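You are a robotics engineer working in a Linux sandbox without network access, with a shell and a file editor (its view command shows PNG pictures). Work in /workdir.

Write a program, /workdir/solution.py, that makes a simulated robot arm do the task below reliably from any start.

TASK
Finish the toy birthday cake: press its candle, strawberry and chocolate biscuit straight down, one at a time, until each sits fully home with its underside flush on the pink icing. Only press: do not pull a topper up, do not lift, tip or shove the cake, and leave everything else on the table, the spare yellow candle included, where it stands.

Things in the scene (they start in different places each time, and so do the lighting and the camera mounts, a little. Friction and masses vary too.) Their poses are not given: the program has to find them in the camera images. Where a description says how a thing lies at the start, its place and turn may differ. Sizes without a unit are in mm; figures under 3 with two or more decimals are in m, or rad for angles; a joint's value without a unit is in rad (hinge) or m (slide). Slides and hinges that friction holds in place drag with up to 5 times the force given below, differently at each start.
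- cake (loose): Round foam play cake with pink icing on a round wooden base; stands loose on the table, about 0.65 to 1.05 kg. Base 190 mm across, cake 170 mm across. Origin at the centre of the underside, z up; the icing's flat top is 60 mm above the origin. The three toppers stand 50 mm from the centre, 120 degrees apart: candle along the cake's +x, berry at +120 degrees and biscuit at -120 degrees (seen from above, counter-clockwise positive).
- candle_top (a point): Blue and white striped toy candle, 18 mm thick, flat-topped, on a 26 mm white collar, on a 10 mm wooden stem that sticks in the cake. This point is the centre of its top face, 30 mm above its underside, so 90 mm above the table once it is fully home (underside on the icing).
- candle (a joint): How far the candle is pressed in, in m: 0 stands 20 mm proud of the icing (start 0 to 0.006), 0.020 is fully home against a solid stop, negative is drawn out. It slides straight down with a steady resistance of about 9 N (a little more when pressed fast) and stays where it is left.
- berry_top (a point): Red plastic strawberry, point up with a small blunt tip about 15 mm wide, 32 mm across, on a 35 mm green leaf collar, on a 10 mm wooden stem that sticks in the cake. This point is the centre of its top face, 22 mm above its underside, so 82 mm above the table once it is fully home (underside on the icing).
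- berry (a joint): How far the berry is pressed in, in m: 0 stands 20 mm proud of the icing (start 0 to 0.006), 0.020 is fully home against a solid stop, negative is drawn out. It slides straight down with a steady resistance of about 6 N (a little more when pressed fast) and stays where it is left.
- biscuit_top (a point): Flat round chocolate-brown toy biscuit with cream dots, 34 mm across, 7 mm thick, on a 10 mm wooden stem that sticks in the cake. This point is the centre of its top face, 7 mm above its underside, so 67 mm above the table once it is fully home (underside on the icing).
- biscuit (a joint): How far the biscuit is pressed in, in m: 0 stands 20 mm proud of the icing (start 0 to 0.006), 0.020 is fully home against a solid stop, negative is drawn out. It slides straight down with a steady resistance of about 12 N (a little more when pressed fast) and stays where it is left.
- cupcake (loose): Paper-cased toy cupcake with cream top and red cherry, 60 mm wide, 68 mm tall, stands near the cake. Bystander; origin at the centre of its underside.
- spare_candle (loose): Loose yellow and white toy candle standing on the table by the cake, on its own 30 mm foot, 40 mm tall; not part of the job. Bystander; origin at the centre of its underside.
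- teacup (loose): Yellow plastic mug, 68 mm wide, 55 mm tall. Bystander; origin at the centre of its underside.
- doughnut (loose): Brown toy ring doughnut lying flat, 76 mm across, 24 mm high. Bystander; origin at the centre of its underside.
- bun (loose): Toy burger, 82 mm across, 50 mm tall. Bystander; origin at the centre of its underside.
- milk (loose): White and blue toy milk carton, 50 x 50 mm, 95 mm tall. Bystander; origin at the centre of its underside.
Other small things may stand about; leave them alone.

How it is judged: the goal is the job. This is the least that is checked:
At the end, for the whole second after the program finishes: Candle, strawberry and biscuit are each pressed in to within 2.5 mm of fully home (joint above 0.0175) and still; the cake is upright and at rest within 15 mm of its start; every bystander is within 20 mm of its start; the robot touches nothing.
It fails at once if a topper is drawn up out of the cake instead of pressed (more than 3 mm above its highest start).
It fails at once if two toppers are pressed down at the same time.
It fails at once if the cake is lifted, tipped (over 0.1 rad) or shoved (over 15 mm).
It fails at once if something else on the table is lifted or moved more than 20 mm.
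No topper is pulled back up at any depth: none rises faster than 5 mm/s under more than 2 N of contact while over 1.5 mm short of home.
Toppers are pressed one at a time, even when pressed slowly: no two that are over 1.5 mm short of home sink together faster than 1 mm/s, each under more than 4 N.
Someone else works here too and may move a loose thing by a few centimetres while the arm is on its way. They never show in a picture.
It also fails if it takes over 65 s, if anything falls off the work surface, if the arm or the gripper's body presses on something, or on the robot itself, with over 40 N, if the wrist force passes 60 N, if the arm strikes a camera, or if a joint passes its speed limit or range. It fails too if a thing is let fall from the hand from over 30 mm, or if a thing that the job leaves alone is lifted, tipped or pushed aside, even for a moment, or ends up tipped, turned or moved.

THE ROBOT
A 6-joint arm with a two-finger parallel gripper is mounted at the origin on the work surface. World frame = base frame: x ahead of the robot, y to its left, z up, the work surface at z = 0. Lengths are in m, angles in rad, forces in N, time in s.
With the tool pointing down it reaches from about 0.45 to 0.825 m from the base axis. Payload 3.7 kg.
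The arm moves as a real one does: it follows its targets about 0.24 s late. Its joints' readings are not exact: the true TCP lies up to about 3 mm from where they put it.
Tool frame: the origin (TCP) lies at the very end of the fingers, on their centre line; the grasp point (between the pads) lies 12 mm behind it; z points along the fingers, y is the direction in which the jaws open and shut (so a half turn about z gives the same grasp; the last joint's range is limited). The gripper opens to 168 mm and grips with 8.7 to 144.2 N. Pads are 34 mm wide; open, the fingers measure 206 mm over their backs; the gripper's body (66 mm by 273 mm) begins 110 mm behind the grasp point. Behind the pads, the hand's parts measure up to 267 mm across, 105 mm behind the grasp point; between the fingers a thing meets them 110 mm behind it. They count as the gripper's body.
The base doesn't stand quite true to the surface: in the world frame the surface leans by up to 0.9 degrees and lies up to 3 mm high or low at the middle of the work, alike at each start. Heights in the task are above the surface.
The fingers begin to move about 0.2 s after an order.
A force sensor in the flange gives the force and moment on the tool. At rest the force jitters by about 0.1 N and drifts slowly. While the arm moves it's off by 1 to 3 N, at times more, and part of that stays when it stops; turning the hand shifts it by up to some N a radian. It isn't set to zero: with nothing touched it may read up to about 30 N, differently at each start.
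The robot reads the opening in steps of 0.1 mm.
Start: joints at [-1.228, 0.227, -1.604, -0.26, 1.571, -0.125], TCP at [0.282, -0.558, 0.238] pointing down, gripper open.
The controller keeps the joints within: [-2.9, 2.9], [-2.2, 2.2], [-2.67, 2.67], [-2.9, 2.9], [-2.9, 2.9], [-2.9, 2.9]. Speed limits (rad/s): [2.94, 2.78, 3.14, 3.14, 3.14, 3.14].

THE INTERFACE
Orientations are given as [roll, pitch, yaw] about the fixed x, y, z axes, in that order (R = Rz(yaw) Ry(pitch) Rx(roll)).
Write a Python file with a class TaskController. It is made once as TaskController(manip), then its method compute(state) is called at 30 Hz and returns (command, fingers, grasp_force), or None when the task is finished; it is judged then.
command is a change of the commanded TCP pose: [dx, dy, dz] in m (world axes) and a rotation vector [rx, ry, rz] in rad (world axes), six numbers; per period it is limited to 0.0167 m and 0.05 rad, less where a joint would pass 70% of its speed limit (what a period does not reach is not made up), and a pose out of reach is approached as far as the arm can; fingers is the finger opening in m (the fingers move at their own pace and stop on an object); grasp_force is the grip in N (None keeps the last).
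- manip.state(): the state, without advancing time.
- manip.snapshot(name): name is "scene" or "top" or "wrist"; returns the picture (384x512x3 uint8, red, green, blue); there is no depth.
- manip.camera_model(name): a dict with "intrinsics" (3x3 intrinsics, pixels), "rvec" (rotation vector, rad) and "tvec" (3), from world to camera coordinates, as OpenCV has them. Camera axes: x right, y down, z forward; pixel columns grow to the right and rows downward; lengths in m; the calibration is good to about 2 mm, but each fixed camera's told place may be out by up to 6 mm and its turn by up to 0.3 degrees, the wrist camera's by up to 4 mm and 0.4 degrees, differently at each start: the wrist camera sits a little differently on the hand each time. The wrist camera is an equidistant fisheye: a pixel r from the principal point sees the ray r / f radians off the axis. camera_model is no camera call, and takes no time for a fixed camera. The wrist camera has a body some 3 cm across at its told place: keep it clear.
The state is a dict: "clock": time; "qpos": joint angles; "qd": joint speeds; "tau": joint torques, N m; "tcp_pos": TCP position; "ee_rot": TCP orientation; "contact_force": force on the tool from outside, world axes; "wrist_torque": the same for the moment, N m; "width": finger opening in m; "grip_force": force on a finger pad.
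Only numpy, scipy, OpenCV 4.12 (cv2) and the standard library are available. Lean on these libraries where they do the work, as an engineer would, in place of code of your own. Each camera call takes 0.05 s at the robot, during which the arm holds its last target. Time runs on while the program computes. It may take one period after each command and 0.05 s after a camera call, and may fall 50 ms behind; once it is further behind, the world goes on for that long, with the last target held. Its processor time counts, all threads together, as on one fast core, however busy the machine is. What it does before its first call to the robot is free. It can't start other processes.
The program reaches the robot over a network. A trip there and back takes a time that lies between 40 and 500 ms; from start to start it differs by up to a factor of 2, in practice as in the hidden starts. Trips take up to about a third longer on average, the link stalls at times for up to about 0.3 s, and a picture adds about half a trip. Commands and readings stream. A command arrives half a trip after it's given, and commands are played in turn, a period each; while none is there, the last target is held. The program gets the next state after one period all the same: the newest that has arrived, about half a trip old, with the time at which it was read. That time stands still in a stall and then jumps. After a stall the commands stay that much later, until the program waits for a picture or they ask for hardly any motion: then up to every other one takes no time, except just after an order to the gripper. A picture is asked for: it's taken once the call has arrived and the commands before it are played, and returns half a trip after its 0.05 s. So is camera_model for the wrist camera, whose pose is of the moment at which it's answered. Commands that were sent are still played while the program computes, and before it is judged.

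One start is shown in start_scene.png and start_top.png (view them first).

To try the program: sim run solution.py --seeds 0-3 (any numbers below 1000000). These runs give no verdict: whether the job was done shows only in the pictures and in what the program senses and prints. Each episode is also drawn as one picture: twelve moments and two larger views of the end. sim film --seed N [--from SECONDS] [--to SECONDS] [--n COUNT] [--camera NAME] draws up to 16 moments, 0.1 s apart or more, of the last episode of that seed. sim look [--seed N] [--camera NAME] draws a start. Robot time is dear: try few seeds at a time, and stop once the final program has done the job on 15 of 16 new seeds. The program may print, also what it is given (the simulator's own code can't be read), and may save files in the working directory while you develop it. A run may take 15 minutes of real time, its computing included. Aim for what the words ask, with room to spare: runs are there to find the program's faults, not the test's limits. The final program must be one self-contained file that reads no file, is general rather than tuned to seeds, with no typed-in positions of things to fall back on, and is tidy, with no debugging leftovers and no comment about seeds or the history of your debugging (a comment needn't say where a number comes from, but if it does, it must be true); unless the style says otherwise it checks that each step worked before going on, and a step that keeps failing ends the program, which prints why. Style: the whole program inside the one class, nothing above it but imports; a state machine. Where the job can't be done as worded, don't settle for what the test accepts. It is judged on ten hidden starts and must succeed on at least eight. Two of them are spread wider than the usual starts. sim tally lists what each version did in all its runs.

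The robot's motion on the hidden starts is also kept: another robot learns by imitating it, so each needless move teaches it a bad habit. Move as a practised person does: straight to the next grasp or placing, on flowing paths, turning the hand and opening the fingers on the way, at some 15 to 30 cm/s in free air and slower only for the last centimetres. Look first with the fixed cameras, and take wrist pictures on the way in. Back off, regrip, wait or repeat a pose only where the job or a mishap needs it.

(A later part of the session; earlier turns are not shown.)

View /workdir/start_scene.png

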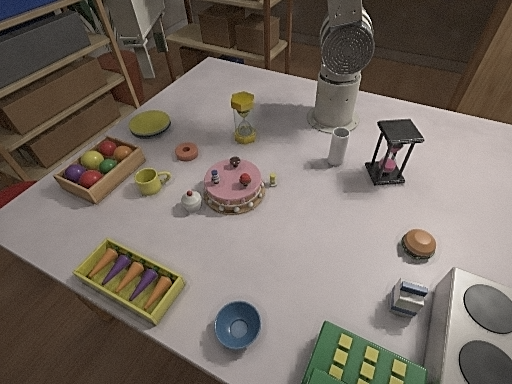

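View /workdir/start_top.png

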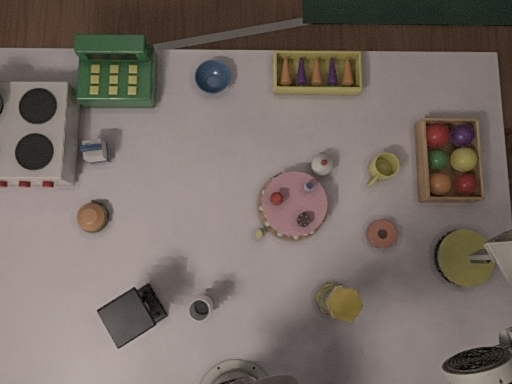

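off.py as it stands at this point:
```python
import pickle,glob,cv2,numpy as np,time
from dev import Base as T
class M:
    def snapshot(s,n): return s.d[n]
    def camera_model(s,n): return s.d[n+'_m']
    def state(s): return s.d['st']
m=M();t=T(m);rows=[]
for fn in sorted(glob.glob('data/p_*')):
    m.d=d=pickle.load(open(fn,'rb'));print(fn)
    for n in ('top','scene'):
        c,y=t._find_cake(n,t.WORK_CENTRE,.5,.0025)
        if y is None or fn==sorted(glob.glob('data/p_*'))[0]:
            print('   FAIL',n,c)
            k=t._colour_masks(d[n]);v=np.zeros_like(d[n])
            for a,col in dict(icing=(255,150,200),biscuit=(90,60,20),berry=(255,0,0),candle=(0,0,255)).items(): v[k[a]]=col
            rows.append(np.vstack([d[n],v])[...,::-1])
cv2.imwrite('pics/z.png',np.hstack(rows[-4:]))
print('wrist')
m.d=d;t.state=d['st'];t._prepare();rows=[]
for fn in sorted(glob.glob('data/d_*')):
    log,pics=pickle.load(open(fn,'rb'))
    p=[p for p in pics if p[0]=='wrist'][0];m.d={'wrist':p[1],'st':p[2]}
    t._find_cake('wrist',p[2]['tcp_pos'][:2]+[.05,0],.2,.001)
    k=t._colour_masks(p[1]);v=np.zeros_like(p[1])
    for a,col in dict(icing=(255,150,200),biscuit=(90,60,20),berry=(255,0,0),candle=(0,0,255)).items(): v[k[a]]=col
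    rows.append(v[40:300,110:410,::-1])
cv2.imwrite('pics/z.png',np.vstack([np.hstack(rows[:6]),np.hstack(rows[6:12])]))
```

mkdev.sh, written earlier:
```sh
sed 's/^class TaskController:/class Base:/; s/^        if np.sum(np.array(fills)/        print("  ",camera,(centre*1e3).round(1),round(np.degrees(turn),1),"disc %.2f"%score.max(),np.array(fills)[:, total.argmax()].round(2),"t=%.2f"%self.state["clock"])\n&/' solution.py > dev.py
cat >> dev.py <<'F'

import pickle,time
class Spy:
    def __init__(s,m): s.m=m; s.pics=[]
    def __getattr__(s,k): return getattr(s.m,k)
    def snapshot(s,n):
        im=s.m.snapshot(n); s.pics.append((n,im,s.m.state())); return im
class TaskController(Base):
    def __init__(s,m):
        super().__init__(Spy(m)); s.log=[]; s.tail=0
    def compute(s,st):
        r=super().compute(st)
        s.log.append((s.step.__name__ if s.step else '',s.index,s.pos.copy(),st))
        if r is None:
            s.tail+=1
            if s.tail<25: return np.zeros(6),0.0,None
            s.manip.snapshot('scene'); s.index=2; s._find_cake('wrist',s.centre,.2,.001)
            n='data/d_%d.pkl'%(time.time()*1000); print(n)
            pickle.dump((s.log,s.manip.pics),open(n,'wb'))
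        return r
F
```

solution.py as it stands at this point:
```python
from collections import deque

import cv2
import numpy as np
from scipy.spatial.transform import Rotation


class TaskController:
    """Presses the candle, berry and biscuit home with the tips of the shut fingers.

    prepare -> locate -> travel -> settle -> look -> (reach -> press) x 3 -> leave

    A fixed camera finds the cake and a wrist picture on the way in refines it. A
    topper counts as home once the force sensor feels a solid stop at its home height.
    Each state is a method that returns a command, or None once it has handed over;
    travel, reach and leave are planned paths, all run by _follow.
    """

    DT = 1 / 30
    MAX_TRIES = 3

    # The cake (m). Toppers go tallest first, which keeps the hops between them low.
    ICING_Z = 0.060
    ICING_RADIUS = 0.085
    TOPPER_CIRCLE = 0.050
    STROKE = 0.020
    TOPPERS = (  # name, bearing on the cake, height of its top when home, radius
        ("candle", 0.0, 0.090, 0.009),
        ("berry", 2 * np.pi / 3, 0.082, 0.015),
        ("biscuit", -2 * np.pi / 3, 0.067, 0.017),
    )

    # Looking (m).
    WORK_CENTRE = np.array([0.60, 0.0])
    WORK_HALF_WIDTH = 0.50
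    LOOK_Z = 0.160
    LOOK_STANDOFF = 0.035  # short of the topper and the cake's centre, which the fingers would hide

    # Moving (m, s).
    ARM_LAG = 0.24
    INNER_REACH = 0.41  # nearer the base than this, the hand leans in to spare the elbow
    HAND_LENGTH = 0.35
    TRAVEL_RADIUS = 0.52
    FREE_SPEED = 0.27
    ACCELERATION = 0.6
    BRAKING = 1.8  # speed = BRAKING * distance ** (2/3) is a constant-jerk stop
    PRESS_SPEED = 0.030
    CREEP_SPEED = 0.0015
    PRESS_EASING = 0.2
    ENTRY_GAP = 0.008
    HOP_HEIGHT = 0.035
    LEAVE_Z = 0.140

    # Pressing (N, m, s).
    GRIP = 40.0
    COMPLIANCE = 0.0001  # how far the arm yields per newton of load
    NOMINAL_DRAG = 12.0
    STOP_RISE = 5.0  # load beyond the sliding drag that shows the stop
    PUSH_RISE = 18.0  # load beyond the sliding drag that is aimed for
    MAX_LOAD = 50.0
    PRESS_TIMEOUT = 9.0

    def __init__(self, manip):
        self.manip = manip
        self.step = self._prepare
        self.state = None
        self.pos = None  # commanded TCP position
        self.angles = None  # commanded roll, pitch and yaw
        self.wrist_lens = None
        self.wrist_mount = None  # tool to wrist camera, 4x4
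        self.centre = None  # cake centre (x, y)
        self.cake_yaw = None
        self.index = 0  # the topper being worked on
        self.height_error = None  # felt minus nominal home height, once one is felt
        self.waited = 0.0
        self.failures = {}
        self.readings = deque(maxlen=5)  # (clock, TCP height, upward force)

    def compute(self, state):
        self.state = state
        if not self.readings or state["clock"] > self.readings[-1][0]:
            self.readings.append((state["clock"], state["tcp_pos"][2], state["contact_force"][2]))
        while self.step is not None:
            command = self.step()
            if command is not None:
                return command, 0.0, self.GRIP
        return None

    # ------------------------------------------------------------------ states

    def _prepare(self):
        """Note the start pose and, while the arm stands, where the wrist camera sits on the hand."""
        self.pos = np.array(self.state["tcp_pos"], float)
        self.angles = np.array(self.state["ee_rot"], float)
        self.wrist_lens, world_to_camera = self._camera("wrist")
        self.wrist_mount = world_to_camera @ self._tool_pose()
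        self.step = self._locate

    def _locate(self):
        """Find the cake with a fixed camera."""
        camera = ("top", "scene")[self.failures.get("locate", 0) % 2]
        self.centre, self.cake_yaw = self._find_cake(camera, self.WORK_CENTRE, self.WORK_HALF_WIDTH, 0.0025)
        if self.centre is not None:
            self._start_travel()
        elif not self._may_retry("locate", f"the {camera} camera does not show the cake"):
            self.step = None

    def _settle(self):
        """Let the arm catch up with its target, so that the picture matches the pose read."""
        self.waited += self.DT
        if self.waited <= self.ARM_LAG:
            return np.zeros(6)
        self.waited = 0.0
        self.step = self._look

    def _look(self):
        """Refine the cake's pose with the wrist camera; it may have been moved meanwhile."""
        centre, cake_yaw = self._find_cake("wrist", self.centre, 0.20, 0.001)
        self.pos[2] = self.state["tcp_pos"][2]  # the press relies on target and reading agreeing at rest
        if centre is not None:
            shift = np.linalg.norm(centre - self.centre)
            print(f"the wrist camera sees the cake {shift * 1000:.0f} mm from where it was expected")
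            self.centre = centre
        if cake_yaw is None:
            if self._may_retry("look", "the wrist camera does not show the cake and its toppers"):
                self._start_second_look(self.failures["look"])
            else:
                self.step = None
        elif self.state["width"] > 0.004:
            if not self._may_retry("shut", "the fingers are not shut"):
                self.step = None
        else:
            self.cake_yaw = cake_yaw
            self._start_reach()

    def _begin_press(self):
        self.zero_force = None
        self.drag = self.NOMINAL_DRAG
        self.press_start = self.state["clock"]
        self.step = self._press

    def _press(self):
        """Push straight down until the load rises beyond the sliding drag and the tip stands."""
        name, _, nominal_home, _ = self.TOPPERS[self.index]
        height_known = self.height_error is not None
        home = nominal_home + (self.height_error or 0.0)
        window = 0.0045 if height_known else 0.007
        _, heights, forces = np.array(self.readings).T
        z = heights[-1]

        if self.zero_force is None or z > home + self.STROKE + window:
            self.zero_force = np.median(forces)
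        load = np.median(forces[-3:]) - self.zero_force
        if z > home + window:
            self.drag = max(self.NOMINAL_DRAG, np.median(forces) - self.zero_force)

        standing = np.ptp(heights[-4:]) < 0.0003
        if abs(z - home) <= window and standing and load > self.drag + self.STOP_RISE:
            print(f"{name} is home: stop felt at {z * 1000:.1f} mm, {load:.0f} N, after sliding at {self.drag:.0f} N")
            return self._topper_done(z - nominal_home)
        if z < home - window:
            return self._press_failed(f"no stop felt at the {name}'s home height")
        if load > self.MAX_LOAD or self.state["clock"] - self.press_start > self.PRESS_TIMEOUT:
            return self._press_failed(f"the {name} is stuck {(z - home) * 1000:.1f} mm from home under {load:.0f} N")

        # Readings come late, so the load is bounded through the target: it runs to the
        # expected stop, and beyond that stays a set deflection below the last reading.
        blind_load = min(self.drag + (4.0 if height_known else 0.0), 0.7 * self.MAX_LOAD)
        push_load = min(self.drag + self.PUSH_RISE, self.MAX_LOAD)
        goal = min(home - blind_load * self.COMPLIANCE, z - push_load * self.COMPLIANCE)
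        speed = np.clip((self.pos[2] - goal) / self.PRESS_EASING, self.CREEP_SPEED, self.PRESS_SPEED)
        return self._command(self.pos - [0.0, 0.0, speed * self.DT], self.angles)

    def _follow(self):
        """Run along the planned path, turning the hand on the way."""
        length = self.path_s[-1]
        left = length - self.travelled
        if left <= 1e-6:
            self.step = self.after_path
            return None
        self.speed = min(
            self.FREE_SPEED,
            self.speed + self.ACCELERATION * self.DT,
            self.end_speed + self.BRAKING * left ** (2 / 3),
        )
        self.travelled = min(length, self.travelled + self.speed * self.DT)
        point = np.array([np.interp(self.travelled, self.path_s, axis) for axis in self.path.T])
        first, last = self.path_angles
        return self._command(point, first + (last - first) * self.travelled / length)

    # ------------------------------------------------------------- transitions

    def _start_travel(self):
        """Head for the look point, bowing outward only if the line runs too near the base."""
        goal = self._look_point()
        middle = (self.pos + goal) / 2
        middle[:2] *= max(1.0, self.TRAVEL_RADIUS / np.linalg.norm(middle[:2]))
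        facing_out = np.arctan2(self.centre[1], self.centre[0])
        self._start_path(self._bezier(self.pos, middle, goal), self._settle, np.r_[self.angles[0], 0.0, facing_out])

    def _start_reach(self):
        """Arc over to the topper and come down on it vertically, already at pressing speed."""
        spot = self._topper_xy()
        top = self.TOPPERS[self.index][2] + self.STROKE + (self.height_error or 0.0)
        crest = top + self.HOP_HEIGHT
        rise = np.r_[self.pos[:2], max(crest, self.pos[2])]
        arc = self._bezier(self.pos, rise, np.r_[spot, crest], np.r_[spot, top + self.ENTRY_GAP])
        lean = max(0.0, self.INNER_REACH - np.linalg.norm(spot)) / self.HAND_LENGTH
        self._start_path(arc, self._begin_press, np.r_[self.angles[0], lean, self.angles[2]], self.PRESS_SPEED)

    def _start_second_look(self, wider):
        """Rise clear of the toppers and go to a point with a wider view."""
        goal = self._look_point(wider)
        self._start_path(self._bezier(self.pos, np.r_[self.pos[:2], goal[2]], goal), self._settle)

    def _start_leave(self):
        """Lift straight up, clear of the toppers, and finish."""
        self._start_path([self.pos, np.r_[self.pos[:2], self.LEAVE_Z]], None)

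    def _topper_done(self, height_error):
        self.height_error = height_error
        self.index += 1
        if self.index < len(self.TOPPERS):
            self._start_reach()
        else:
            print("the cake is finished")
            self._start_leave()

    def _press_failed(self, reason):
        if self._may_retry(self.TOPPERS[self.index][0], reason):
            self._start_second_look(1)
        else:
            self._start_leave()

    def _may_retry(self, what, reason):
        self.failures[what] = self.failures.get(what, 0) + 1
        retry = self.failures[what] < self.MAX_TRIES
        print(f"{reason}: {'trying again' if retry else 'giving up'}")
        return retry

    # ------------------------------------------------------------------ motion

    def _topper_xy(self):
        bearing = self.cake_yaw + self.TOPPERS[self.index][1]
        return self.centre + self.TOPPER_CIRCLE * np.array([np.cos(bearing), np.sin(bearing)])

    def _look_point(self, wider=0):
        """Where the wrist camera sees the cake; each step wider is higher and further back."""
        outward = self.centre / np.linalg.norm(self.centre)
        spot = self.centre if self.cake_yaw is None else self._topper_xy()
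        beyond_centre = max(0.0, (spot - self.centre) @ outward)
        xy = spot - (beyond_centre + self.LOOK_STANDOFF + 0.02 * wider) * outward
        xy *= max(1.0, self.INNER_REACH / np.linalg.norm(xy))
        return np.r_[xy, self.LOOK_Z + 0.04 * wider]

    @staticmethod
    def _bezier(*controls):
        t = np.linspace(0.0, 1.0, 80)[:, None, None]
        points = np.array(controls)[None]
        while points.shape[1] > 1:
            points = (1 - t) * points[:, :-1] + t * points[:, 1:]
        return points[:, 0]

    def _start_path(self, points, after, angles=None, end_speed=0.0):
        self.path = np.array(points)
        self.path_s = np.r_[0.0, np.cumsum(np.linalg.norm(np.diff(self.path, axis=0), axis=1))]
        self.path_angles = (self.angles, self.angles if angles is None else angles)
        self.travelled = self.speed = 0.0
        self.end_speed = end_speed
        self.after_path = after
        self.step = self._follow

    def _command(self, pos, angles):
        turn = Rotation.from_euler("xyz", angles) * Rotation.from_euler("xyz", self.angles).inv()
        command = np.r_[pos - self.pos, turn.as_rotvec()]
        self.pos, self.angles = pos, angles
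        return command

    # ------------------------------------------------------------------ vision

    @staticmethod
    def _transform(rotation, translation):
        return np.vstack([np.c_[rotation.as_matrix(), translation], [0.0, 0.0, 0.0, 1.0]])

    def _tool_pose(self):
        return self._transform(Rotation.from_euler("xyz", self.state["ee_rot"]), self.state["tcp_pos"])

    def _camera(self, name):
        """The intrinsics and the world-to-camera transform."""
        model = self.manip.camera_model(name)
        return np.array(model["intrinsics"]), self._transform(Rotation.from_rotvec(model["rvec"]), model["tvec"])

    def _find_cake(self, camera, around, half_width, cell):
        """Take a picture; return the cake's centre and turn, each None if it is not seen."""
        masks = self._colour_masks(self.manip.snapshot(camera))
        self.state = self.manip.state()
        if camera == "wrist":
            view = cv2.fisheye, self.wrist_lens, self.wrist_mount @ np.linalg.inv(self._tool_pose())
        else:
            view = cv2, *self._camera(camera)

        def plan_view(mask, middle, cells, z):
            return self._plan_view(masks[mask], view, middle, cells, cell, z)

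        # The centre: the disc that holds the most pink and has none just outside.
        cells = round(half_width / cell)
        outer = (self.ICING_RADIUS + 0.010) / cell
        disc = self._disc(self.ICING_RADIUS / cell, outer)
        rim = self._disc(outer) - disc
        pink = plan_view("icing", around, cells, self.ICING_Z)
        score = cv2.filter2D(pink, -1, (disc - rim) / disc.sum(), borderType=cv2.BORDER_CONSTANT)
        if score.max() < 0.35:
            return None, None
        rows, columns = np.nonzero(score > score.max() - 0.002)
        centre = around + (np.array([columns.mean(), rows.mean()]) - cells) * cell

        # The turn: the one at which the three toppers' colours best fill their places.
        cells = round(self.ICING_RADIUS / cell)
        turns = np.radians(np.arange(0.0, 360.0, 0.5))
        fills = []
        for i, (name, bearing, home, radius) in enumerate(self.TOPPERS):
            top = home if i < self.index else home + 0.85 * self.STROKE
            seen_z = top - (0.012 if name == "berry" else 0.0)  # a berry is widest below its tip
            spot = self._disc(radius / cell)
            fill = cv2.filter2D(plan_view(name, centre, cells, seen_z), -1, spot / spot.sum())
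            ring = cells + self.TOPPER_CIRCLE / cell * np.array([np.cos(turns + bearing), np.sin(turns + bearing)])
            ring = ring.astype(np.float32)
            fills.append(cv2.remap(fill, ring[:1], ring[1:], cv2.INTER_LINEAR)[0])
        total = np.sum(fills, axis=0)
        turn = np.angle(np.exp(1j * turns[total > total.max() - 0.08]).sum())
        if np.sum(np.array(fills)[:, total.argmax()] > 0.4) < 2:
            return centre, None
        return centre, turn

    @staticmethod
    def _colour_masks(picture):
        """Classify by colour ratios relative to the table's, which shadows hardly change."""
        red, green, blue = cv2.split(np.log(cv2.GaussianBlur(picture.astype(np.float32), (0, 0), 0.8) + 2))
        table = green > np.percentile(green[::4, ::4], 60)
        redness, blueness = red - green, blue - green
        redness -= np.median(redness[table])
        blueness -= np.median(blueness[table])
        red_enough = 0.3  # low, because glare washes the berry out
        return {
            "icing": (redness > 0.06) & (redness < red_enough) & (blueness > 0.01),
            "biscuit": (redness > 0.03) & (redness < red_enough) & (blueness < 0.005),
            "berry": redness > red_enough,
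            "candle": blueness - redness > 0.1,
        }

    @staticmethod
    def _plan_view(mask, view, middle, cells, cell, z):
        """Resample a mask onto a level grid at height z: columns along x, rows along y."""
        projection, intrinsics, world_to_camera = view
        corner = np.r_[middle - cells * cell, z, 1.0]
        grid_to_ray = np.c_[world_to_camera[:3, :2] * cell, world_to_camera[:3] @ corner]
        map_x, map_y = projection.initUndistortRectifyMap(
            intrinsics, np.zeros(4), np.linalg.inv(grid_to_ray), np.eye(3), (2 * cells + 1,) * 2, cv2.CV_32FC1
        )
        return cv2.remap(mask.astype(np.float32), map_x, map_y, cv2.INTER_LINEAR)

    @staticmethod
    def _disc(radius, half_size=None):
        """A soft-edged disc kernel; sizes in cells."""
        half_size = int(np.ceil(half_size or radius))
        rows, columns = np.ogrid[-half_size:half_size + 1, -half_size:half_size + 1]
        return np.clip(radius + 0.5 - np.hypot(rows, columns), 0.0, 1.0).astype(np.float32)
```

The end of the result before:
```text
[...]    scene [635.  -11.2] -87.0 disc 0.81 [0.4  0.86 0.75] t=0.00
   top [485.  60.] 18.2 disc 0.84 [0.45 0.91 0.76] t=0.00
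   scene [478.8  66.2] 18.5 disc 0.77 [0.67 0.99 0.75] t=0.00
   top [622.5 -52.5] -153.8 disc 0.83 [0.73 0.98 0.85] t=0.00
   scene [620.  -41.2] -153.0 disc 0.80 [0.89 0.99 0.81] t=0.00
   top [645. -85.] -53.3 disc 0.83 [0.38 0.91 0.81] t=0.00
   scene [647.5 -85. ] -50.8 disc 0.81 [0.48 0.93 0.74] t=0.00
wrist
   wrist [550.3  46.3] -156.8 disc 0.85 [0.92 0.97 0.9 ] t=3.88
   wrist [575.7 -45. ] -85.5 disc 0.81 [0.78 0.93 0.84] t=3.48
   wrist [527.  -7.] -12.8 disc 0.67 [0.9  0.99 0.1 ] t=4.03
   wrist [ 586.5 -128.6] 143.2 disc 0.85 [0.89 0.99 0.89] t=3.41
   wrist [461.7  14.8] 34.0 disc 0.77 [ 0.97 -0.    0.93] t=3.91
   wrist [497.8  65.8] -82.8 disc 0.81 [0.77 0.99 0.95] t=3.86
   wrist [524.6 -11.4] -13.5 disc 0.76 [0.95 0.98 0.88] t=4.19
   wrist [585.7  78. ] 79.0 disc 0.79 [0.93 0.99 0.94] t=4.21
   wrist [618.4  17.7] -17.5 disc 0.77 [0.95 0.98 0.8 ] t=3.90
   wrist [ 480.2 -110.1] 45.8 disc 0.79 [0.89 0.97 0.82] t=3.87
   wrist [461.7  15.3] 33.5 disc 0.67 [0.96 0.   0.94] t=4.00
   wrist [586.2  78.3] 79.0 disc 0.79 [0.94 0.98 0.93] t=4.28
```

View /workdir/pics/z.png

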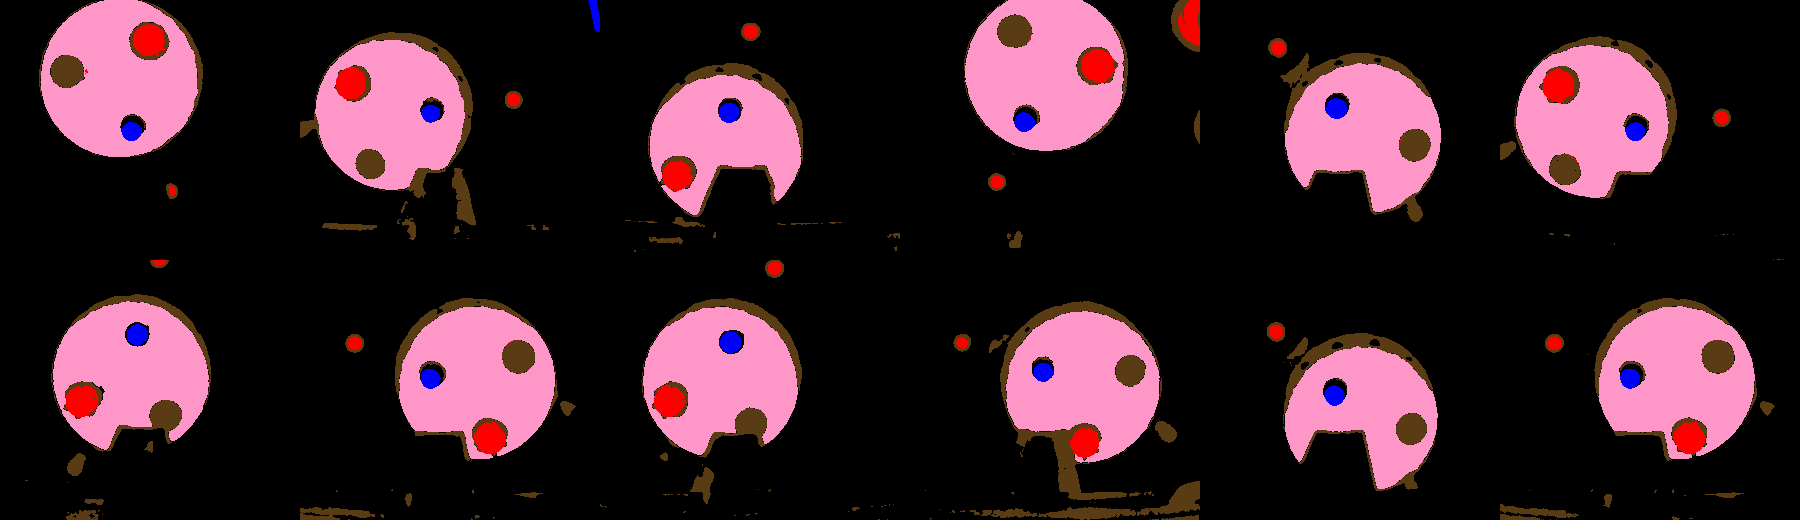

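```bash
cd /workdir; python3 - <<'E'
s=open('solution.py').read()
a=s.index("        red_enough = 0.3");b=s.index('            "candle": blue')
s=s[:a]+'''        return {
            "icing": (redness > 0.06) & (redness < 0.45) & (blueness > 0.01),
            "biscuit": (redness > 0.03) & (redness < 0.3) & (blueness < 0.005),
            "berry": redness > 0.3,  # a low bound, because glare washes the berry out
'''+s[b:]
open('solution.py','w').write(s)
E
sh mkdev.sh; python3 off.py | grep -c FAIL;  python3 off.py | tail -12; sim run solution.py --seeds 300-307
```

```text
2
   wrist [550.3  46.3] -156.8 disc 0.85 [0.92 0.97 0.9 ] t=3.88
   wrist [575.7 -45. ] -85.5 disc 0.82 [0.78 0.93 0.84] t=3.48
   wrist [527.  -7.] -12.8 disc 0.67 [0.9  0.99 0.1 ] t=4.03
   wrist [ 586.5 -128.6] 143.2 disc 0.85 [0.89 0.99 0.89] t=3.41
   wrist [461.7  14.8] 34.0 disc 0.77 [ 0.97 -0.    0.93] t=3.91
   wrist [497.8  65.8] -82.8 disc 0.81 [0.77 0.99 0.95] t=3.86
   wrist [524.6 -11.4] -13.5 disc 0.76 [0.95 0.98 0.88] t=4.19
   wrist [585.7  78. ] 79.0 disc 0.79 [0.93 0.99 0.94] t=4.21
   wrist [618.4  17.7] -17.5 disc 0.78 [0.95 0.98 0.8 ] t=3.90
   wrist [ 480.2 -110.1] 45.8 disc 0.79 [0.89 0.97 0.82] t=3.87
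   wrist [461.7  15.3] 33.5 disc 0.67 [0.96 0.   0.94] t=4.00
   wrist [586.2  78.3] 79.0 disc 0.79 [0.94 0.98 0.93] t=4.28
seed 300: ran (14.22 s)
  peaks (forces smoothed over 0.04 s; joint_speed as a share of its limit): {'wrist_N': 31.77, 'joint_speed': 0.23}
  printed:
    the wrist camera sees the cake 3 mm from where it was expected
    candle is home: stop felt at 88.8 mm, 19 N, after sliding at 14 N
    berry is home: stop felt at 79.9 mm, 17 N, after sliding at 12 N
    biscuit is home: stop felt at 67.2 mm, 26 N, after sliding at 14 N
    the cake is finished
seed 301: ran (14.37 s)
  peaks (forces smoothed over 0.04 s; joint_speed as a share of its limit): {'wrist_N': 29.27, 'joint_speed': 0.25}
  printed:
    the wrist camera sees the cake 13 mm from where it was expected
    candle is home: stop felt at 89.3 mm, 20 N, after sliding at 14 N
    berry is home: stop felt at 79.5 mm, 19 N, after sliding at 12 N
    biscuit is home: stop felt at 66.0 mm, 18 N, after sliding at 12 N
    the cake is finished
seed 302: ran (14.87 s)
  peaks (forces smoothed over 0.04 s; joint_speed as a share of its limit): {'wrist_N': 35.87, 'joint_speed': 0.22}
  printed:
    the wrist camera sees the cake 13 mm from where it was expected
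    candle is home: stop felt at 90.2 mm, 18 N, after sliding at 12 N
    berry is home: stop felt at 81.4 mm, 18 N, after sliding at 13 N
    biscuit is home: stop felt at 68.5 mm, 24 N, after sliding at 13 N
    the cake is finished
seed 303: ran (15.22 s)
  peaks (forces smoothed over 0.04 s; joint_speed as a share of its limit): {'wrist_N': 29.77, 'joint_speed': 0.23}
  printed:
    the wrist camera sees the cake 5 mm from where it was expected
    candle is home: stop felt at 90.1 mm, 20 N, after sliding at 14 N
    berry is home: stop felt at 80.3 mm, 18 N, after sliding at 13 N
    biscuit is home: stop felt at 67.7 mm, 20 N, after sliding at 13 N
    the cake is finished
seed 304: ran (14.67 s)
  peaks (forces smoothed over 0.04 s; joint_speed as a share of its limit): {'wrist_N': 27.63, 'joint_speed': 0.22}
  printed:
    the wrist camera sees the cake 4 mm from where it was expected
    candle is home: stop felt at 90.3 mm, 19 N, after sliding at 14 N
    berry is home: stop felt at 82.2 mm, 17 N, after sliding at 12 N
    biscuit is home: stop felt at 67.2 mm, 19 N, after sliding at 13 N
    the cake is finished
seed 305: ran (15.07 s)
  peaks (forces smoothed over 0.04 s; joint_speed as a share of its limit): {'wrist_N': 29.19, 'joint_speed': 0.26}
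  printed:
    the wrist camera sees the cake 5 mm from where it was expected
    candle is home: stop felt at 90.8 mm, 19 N, after sliding at 14 N
    berry is home: stop felt at 82.7 mm, 18 N, after sliding at 13 N
    biscuit is home: stop felt at 69.2 mm, 23 N, after sliding at 13 N
    the cake is finished
seed 306: ran (15.67 s)
  peaks (forces smoothed over 0.04 s; joint_speed as a share of its limit): {'wrist_N': 34.2, 'joint_speed': 0.21}
  printed:
    the wrist camera sees the cake 5 mm from where it was expected
    candle is home: stop felt at 88.7 mm, 20 N, after sliding at 14 N
    berry is home: stop felt at 79.0 mm, 20 N, after sliding at 13 N
    biscuit is home: stop felt at 66.2 mm, 24 N, after sliding at 13 N
    the cake is finished
seed 307: ran (15.39 s)
  peaks (forces smoothed over 0.04 s; joint_speed as a share of its limit): {'wrist_N': 44.94, 'joint_speed': 0.21}
  printed:
    the wrist camera sees the cake 6 mm from where it was expected
    candle is home: stop felt at 89.3 mm, 19 N, after sliding at 14 N
    berry is home: stop felt at 80.7 mm, 18 N, after sliding at 12 N
    biscuit is home: stop felt at 67.8 mm, 30 N, after sliding at 14 N
    the cake is finished
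seed 300 drawn, picture: /workdir/pics/film_50_300.png
seed 301 drawn, picture: /workdir/pics/film_50_301.png
seed 302 drawn, picture: /workdir/pics/film_50_302.png
seed 303 drawn, picture: /workdir/pics/film_50_303.png
seed 304 drawn, picture: /workdir/pics/film_50_304.png
seed 305 drawn, picture: /workdir/pics/film_50_305.png
seed 306 drawn, picture: /workdir/pics/film_50_306.png
seed 307 drawn, picture: /workdir/pics/film_50_307.png
8 run
```

```bash
cd /workdir; python3 - <<'E'
s=open('solution.py').read()
a='''        self.height_error = height_error
'''
assert a in s
s=s.replace(a,'''        # Expecting the next stop too high costs a little time; too low costs force.
        if self.height_error is None or height_error > self.height_error:
            self.height_error = height_error
''').replace("# felt minus nominal home height, once one is felt","# felt minus nominal home height, the highest so far")
open('solution.py','w').write(s)
E
sim run solution.py --seeds 400-407 | grep -v -e drawn -e printed; sim run solution.py --seeds 408-415 | grep -v -e drawn -e printed; ls pics | grep _4[01]
```

```text
seed 400: ran (14.19 s)
  peaks (forces smoothed over 0.04 s; joint_speed as a share of its limit): {'wrist_N': 33.82, 'joint_speed': 0.25}
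    the wrist camera sees the cake 9 mm from where it was expected
    candle is home: stop felt at 89.8 mm, 18 N, after sliding at 12 N
    berry is home: stop felt at 81.7 mm, 18 N, after sliding at 12 N
    biscuit is home: stop felt at 68.2 mm, 24 N, after sliding at 13 N
    the cake is finished
seed 401: ran (14.08 s)
  peaks (forces smoothed over 0.04 s; joint_speed as a share of its limit): {'wrist_N': 34.49, 'joint_speed': 0.22}
    the wrist camera sees the cake 6 mm from where it was expected
    candle is home: stop felt at 88.3 mm, 19 N, after sliding at 14 N
    berry is home: stop felt at 80.2 mm, 18 N, after sliding at 12 N
    biscuit is home: stop felt at 66.6 mm, 26 N, after sliding at 13 N
    the cake is finished
seed 402: ran (14.82 s)
  peaks (forces smoothed over 0.04 s; joint_speed as a share of its limit): {'wrist_N': 26.96, 'joint_speed': 0.19}
    the wrist camera sees the cake 4 mm from where it was expected
    candle is home: stop felt at 90.2 mm, 19 N, after sliding at 14 N
    berry is home: stop felt at 80.8 mm, 18 N, after sliding at 13 N
    biscuit is home: stop felt at 68.0 mm, 17 N, after sliding at 12 N
    the cake is finished
seed 403: ran (14.2 s)
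  peaks (forces smoothed over 0.04 s; joint_speed as a share of its limit): {'wrist_N': 35.09, 'joint_speed': 0.23}
    the wrist camera sees the cake 4 mm from where it was expected
    candle is home: stop felt at 90.6 mm, 19 N, after sliding at 14 N
    berry is home: stop felt at 82.1 mm, 18 N, after sliding at 12 N
    biscuit is home: stop felt at 69.1 mm, 25 N, after sliding at 13 N
    the cake is finished
seed 404: ran (15.21 s)
  peaks (forces smoothed over 0.04 s; joint_speed as a share of its limit): {'wrist_N': 26.87, 'joint_speed': 0.22}
    the wrist camera sees the cake 3 mm from where it was expected
    candle is home: stop felt at 90.5 mm, 19 N, after sliding at 13 N
    berry is home: stop felt at 80.6 mm, 18 N, after sliding at 13 N
    biscuit is home: stop felt at 67.3 mm, 18 N, after sliding at 13 N
    the cake is finished
seed 405: ran (14.97 s)
  peaks (forces smoothed over 0.04 s; joint_speed as a share of its limit): {'wrist_N': 28.33, 'joint_speed': 0.19}
    the wrist camera sees the cake 12 mm from where it was expected
    candle is home: stop felt at 89.3 mm, 20 N, after sliding at 14 N
    berry is home: stop felt at 79.7 mm, 18 N, after sliding at 13 N
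    biscuit is home: stop felt at 67.3 mm, 18 N, after sliding at 13 N
    the cake is finished
seed 406: ran (14.91 s)
  peaks (forces smoothed over 0.04 s; joint_speed as a share of its limit): {'wrist_N': 29.42, 'joint_speed': 0.25}
    the wrist camera sees the cake 4 mm from where it was expected
    candle is home: stop felt at 90.2 mm, 19 N, after sliding at 14 N
    berry is home: stop felt at 80.1 mm, 18 N, after sliding at 12 N
    biscuit is home: stop felt at 67.1 mm, 18 N, after sliding at 13 N
    the cake is finished
seed 407: ran (13.91 s)
  peaks (forces smoothed over 0.04 s; joint_speed as a share of its limit): {'wrist_N': 33.46, 'joint_speed': 0.25}
    the wrist camera sees the cake 9 mm from where it was expected
    candle is home: stop felt at 89.0 mm, 20 N, after sliding at 14 N
    berry is home: stop felt at 80.3 mm, 17 N, after sliding at 12 N
    biscuit is home: stop felt at 65.7 mm, 20 N, after sliding at 12 N
    the cake is finished
8 run
seed 408: ran (14.13 s)
  peaks (forces smoothed over 0.04 s; joint_speed as a share of its limit): {'wrist_N': 30.68, 'joint_speed': 0.21}
    the wrist camera sees the cake 18 mm from where it was expected
    candle is home: stop felt at 88.1 mm, 19 N, after sliding at 14 N
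    berry is home: stop felt at 80.3 mm, 19 N, after sliding at 13 N
    biscuit is home: stop felt at 66.2 mm, 24 N, after sliding at 13 N
    the cake is finished
seed 409: ran (15.32 s)
  peaks (forces smoothed over 0.04 s; joint_speed as a share of its limit): {'wrist_N': 29.2, 'joint_speed': 0.22}
    the wrist camera sees the cake 3 mm from where it was expected
    candle is home: stop felt at 89.8 mm, 20 N, after sliding at 14 N
    berry is home: stop felt at 80.1 mm, 18 N, after sliding at 12 N
    biscuit is home: stop felt at 67.6 mm, 18 N, after sliding at 13 N
    the cake is finished
seed 410: ran (14.51 s)
  peaks (forces smoothed over 0.04 s; joint_speed as a share of its limit): {'wrist_N': 37.59, 'joint_speed': 0.27}
    the wrist camera sees the cake 6 mm from where it was expected
    candle is home: stop felt at 89.2 mm, 20 N, after sliding at 14 N
    berry is home: stop felt at 80.6 mm, 20 N, after sliding at 14 N
    biscuit is home: stop felt at 66.2 mm, 23 N, after sliding at 13 N
    the cake is finished
seed 411: ran (15.42 s)
  peaks (forces smoothed over 0.04 s; joint_speed as a share of its limit): {'wrist_N': 31.78, 'joint_speed': 0.23}
    the wrist camera sees the cake 2 mm from where it was expected
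    candle is home: stop felt at 90.1 mm, 20 N, after sliding at 14 N
    berry is home: stop felt at 82.2 mm, 17 N, after sliding at 12 N
    biscuit is home: stop felt at 68.3 mm, 22 N, after sliding at 12 N
    the cake is finished
seed 412: ran (14.66 s)
  peaks (forces smoothed over 0.04 s; joint_speed as a share of its limit): {'wrist_N': 31.09, 'joint_speed': 0.21}
    the wrist camera sees the cake 3 mm from where it was expected
    candle is home: stop felt at 89.0 mm, 18 N, after sliding at 12 N
    berry is home: stop felt at 79.5 mm, 18 N, after sliding at 12 N
    biscuit is home: stop felt at 66.6 mm, 18 N, after sliding at 13 N
    the cake is finished
seed 413: ran (16.1 s)
  peaks (forces smoothed over 0.04 s; joint_speed as a share of its limit): {'wrist_N': 26.79, 'joint_speed': 0.25}
    the wrist camera sees the cake 12 mm from where it was expected
    candle is home: stop felt at 90.6 mm, 18 N, after sliding at 13 N
    berry is home: stop felt at 81.0 mm, 18 N, after sliding at 13 N
    biscuit is home: stop felt at 67.6 mm, 19 N, after sliding at 13 N
    the cake is finished
seed 414: ran (14.33 s)
  peaks (forces smoothed over 0.04 s; joint_speed as a share of its limit): {'wrist_N': 31.89, 'joint_speed': 0.22}
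    the wrist camera sees the cake 11 mm from where it was expected
    candle is home: stop felt at 90.2 mm, 20 N, after sliding at 15 N
    berry is home: stop felt at 81.8 mm, 17 N, after sliding at 12 N
    biscuit is home: stop felt at 67.0 mm, 21 N, after sliding at 12 N
    the cake is finished
seed 415: ran (14.9 s)
  peaks (forces smoothed over 0.04 s; joint_speed as a share of its limit): {'wrist_N': 23.99, 'joint_speed': 0.21}
    the wrist camera sees the cake 8 mm from where it was expected
    candle is home: stop felt at 90.8 mm, 19 N, after sliding at 14 N
    berry is home: stop felt at 82.7 mm, 19 N, after sliding at 13 N
    biscuit is home: stop felt at 68.0 mm, 18 N, after sliding at 13 N
    the cake is finished
8 run
film_58_400.png
film_58_401.png
film_58_402.png
film_58_403.png
film_58_404.png
film_58_405.png
film_58_406.png
film_58_407.png
film_66_408.png
film_66_409.png
film_66_410.png
film_66_411.png
film_66_412.png
film_66_413.png
film_66_414.png
film_66_415.png
```

```bash
cd /workdir; python3 - <<'E'
import cv2,glob,numpy as np
fs=sorted(glob.glob('pics/film_58_4*')+glob.glob('pics/film_66_4*'));a=[];b=[]
for f in fs:
    im=cv2.imread(f)
    s=lambda r,c:cv2.resize(im[r*225+55:r*225+195,c*300+50:c*300+270],None,fx=1.1,fy=1.1)
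    a.append(np.hstack([s(0,0),s(2,3)]))
    b.append(cv2.resize(im[800:990,180:420],None,fx=1.9,fy=1.9,interpolation=cv2.INTER_CUBIC))
g=lambda o:np.vstack([np.hstack(o[i:i+4]) for i in range(0,16,4)])
cv2.imwrite('pics/z.png',g(a));cv2.imwrite('pics/z2.png',g(b))
E
sim tally; awk 'length>120' solution.py; head -8 solution.py
```

View /workdir/pics/z.png

View /workdir/pics/z2.png

```text
version 1, probe.py: 6 runs, on seeds 0-5; peak wrist force 0 N, highest fall 0 mm, largest shift of a thing to be left alone 0 mm
version 2, explore.py: 2 runs, on seeds 0-1; peak wrist force 45 N, highest fall 0 mm, largest shift of a thing to be left alone 3 mm
version 3, dev.py: 4 runs, on seeds 2-5; peak wrist force 48 N, highest fall 0 mm, largest shift of a thing to be left alone 1 mm
version 4, dev.py: 6 runs, on seeds 5-10; peak wrist force 32 N, highest fall 0 mm, largest shift of a thing to be left alone 1 mm
version 5, devA.py: 1 runs, on seeds 7; peak wrist force 38 N, highest fall 0 mm, largest shift of a thing to be left alone 2 mm
version 6, devB.py: 1 runs, on seeds 8; peak wrist force 22 N, highest fall 0 mm, largest shift of a thing to be left alone 1 mm
version 7, solution.py: 8 runs, on seeds 100-107; peak wrist force 37 N, highest fall 0 mm, largest shift of a thing to be left alone 3 mm
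version 8, probe.py: 14 runs, on seeds 100,102,200-211; peak wrist force 0 N, highest fall 0 mm, largest shift of a thing to be left alone 0 mm
version 9, solution.py: 8 runs, on seeds 300-307; peak wrist force 45 N, highest fall 0 mm, largest shift of a thing to be left alone 3 mm
version 10, solution.py as it stands: 16 runs, on seeds 400-415; peak wrist force 38 N, highest fall 0 mm, largest shift of a thing to be left alone 3 mm
from collections import deque

import cv2
import numpy as np
from scipy.spatial.transform import Rotation


class TaskController:
```

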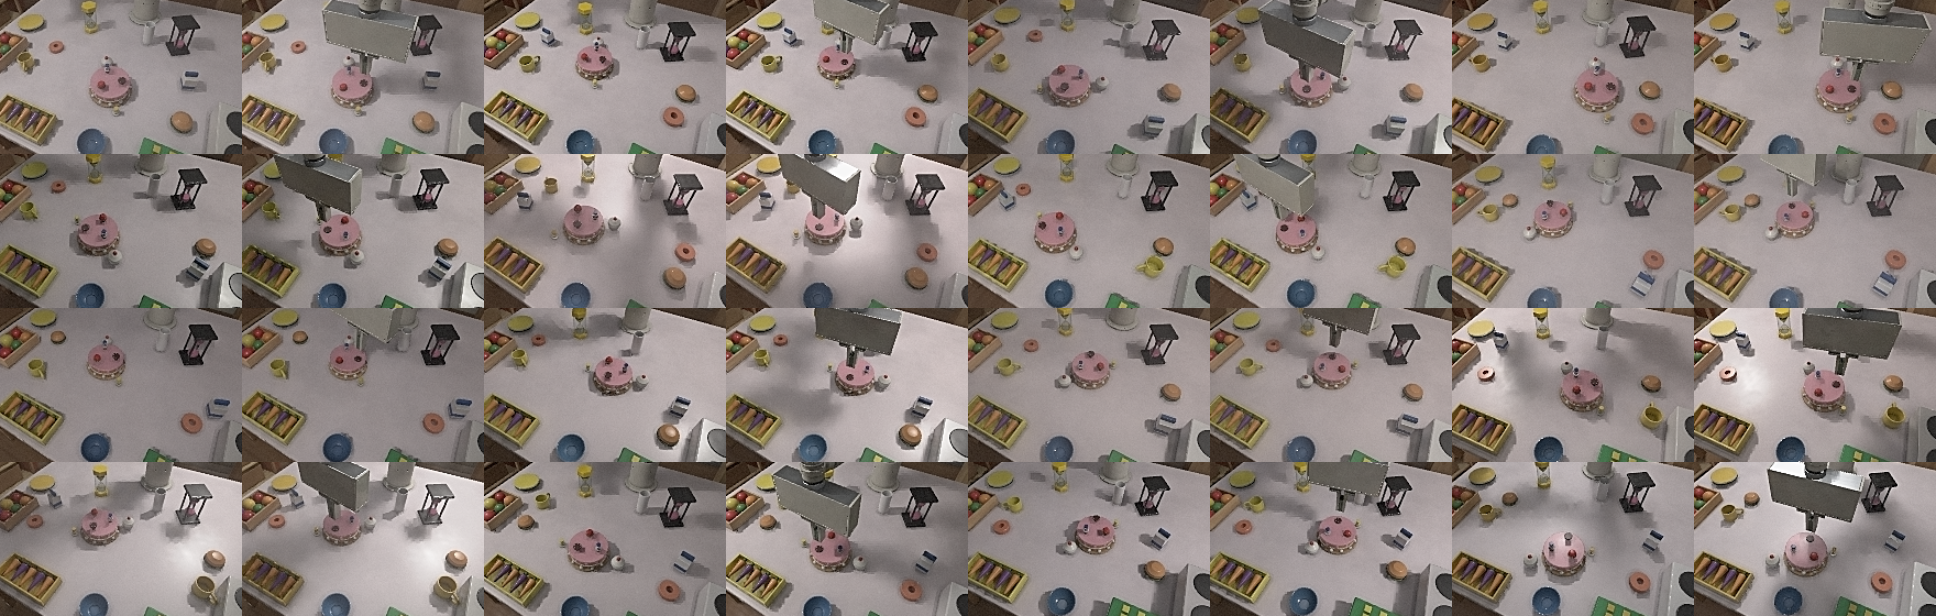

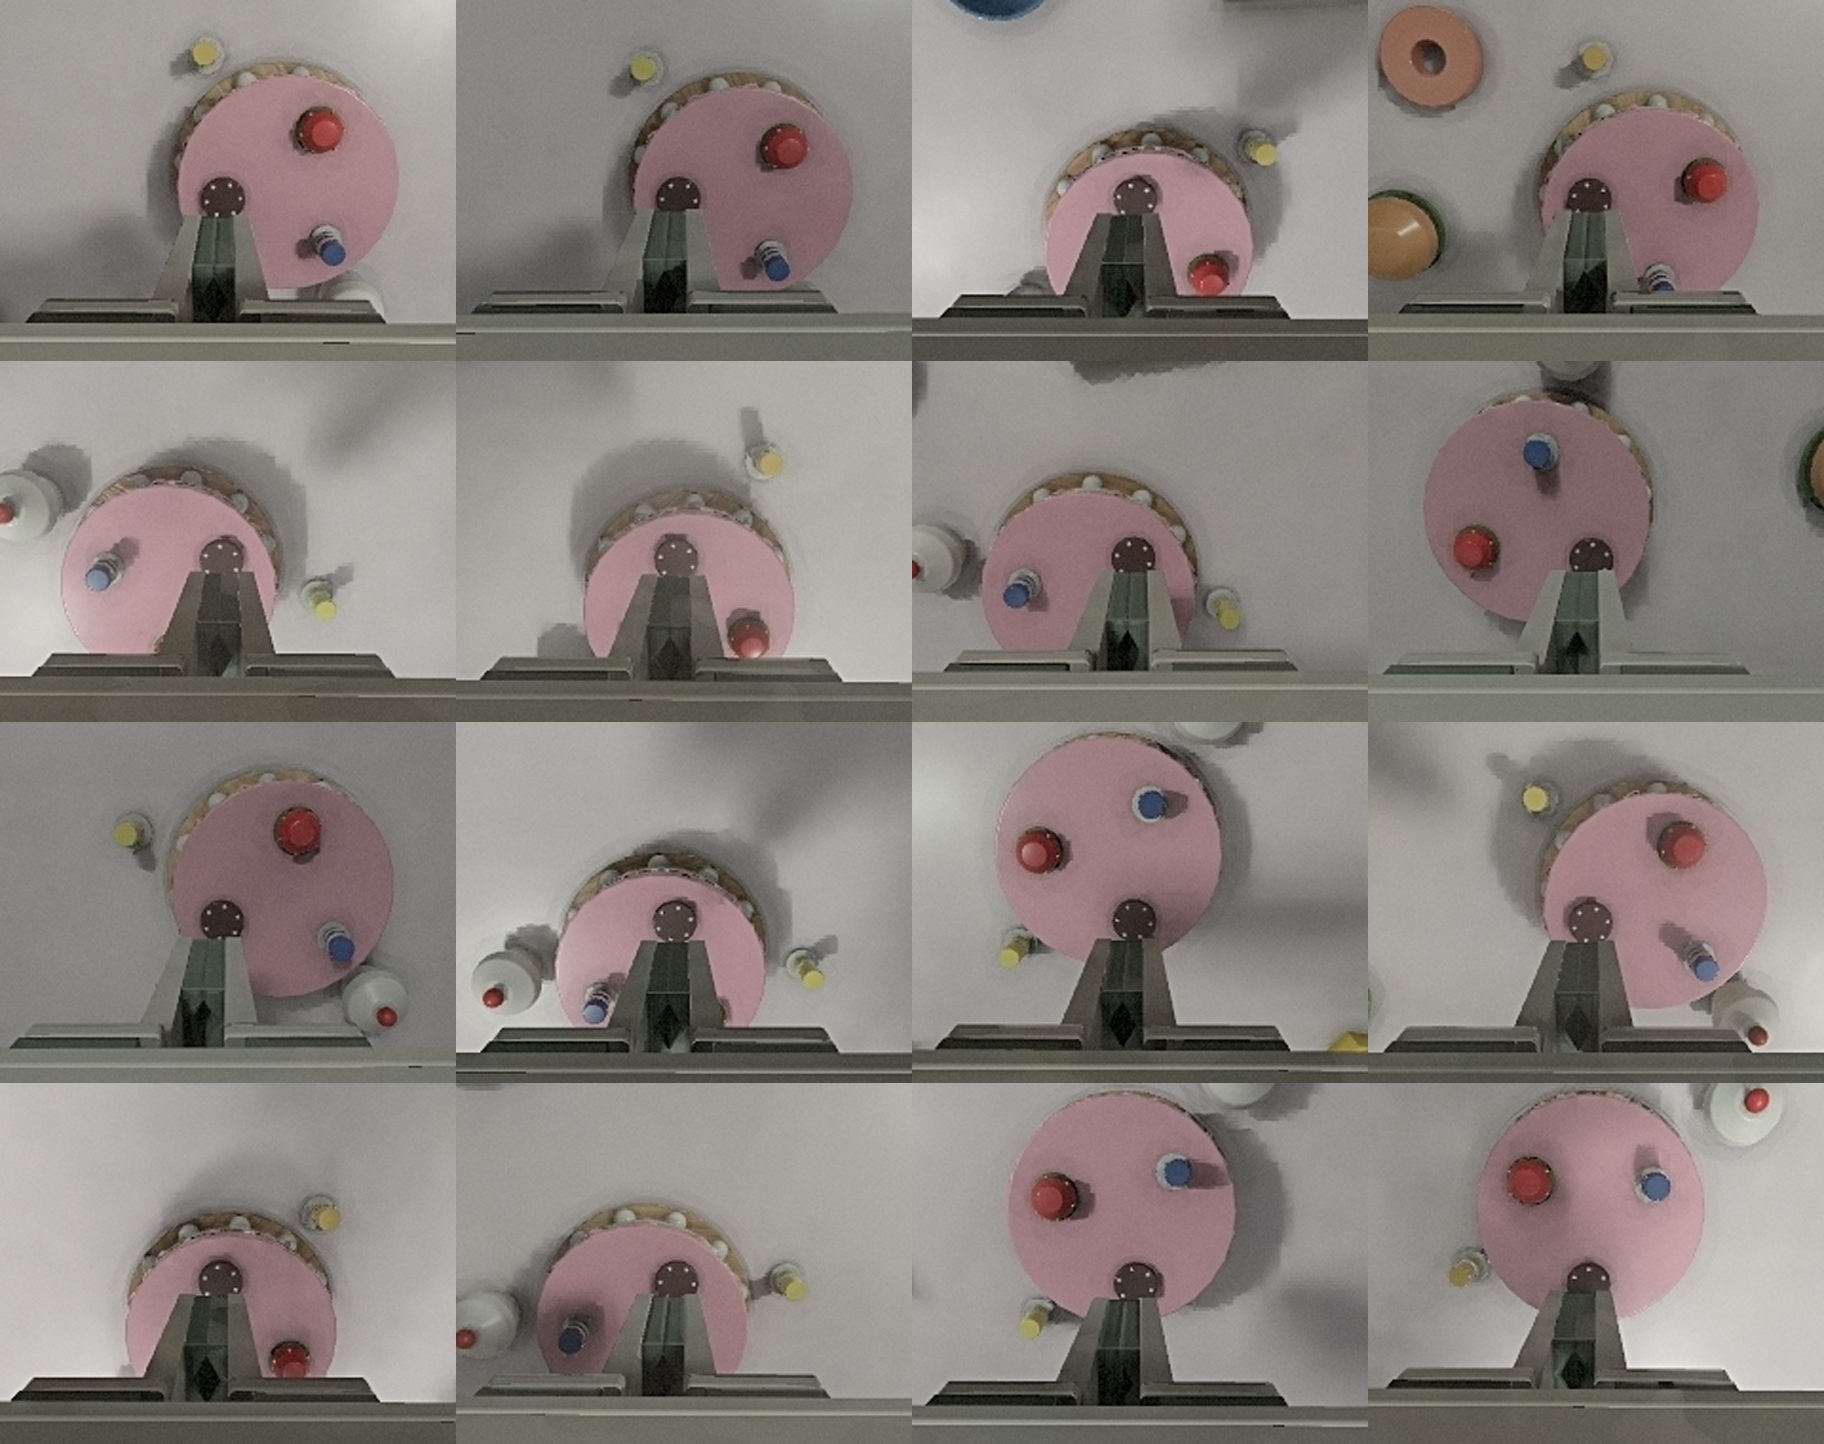

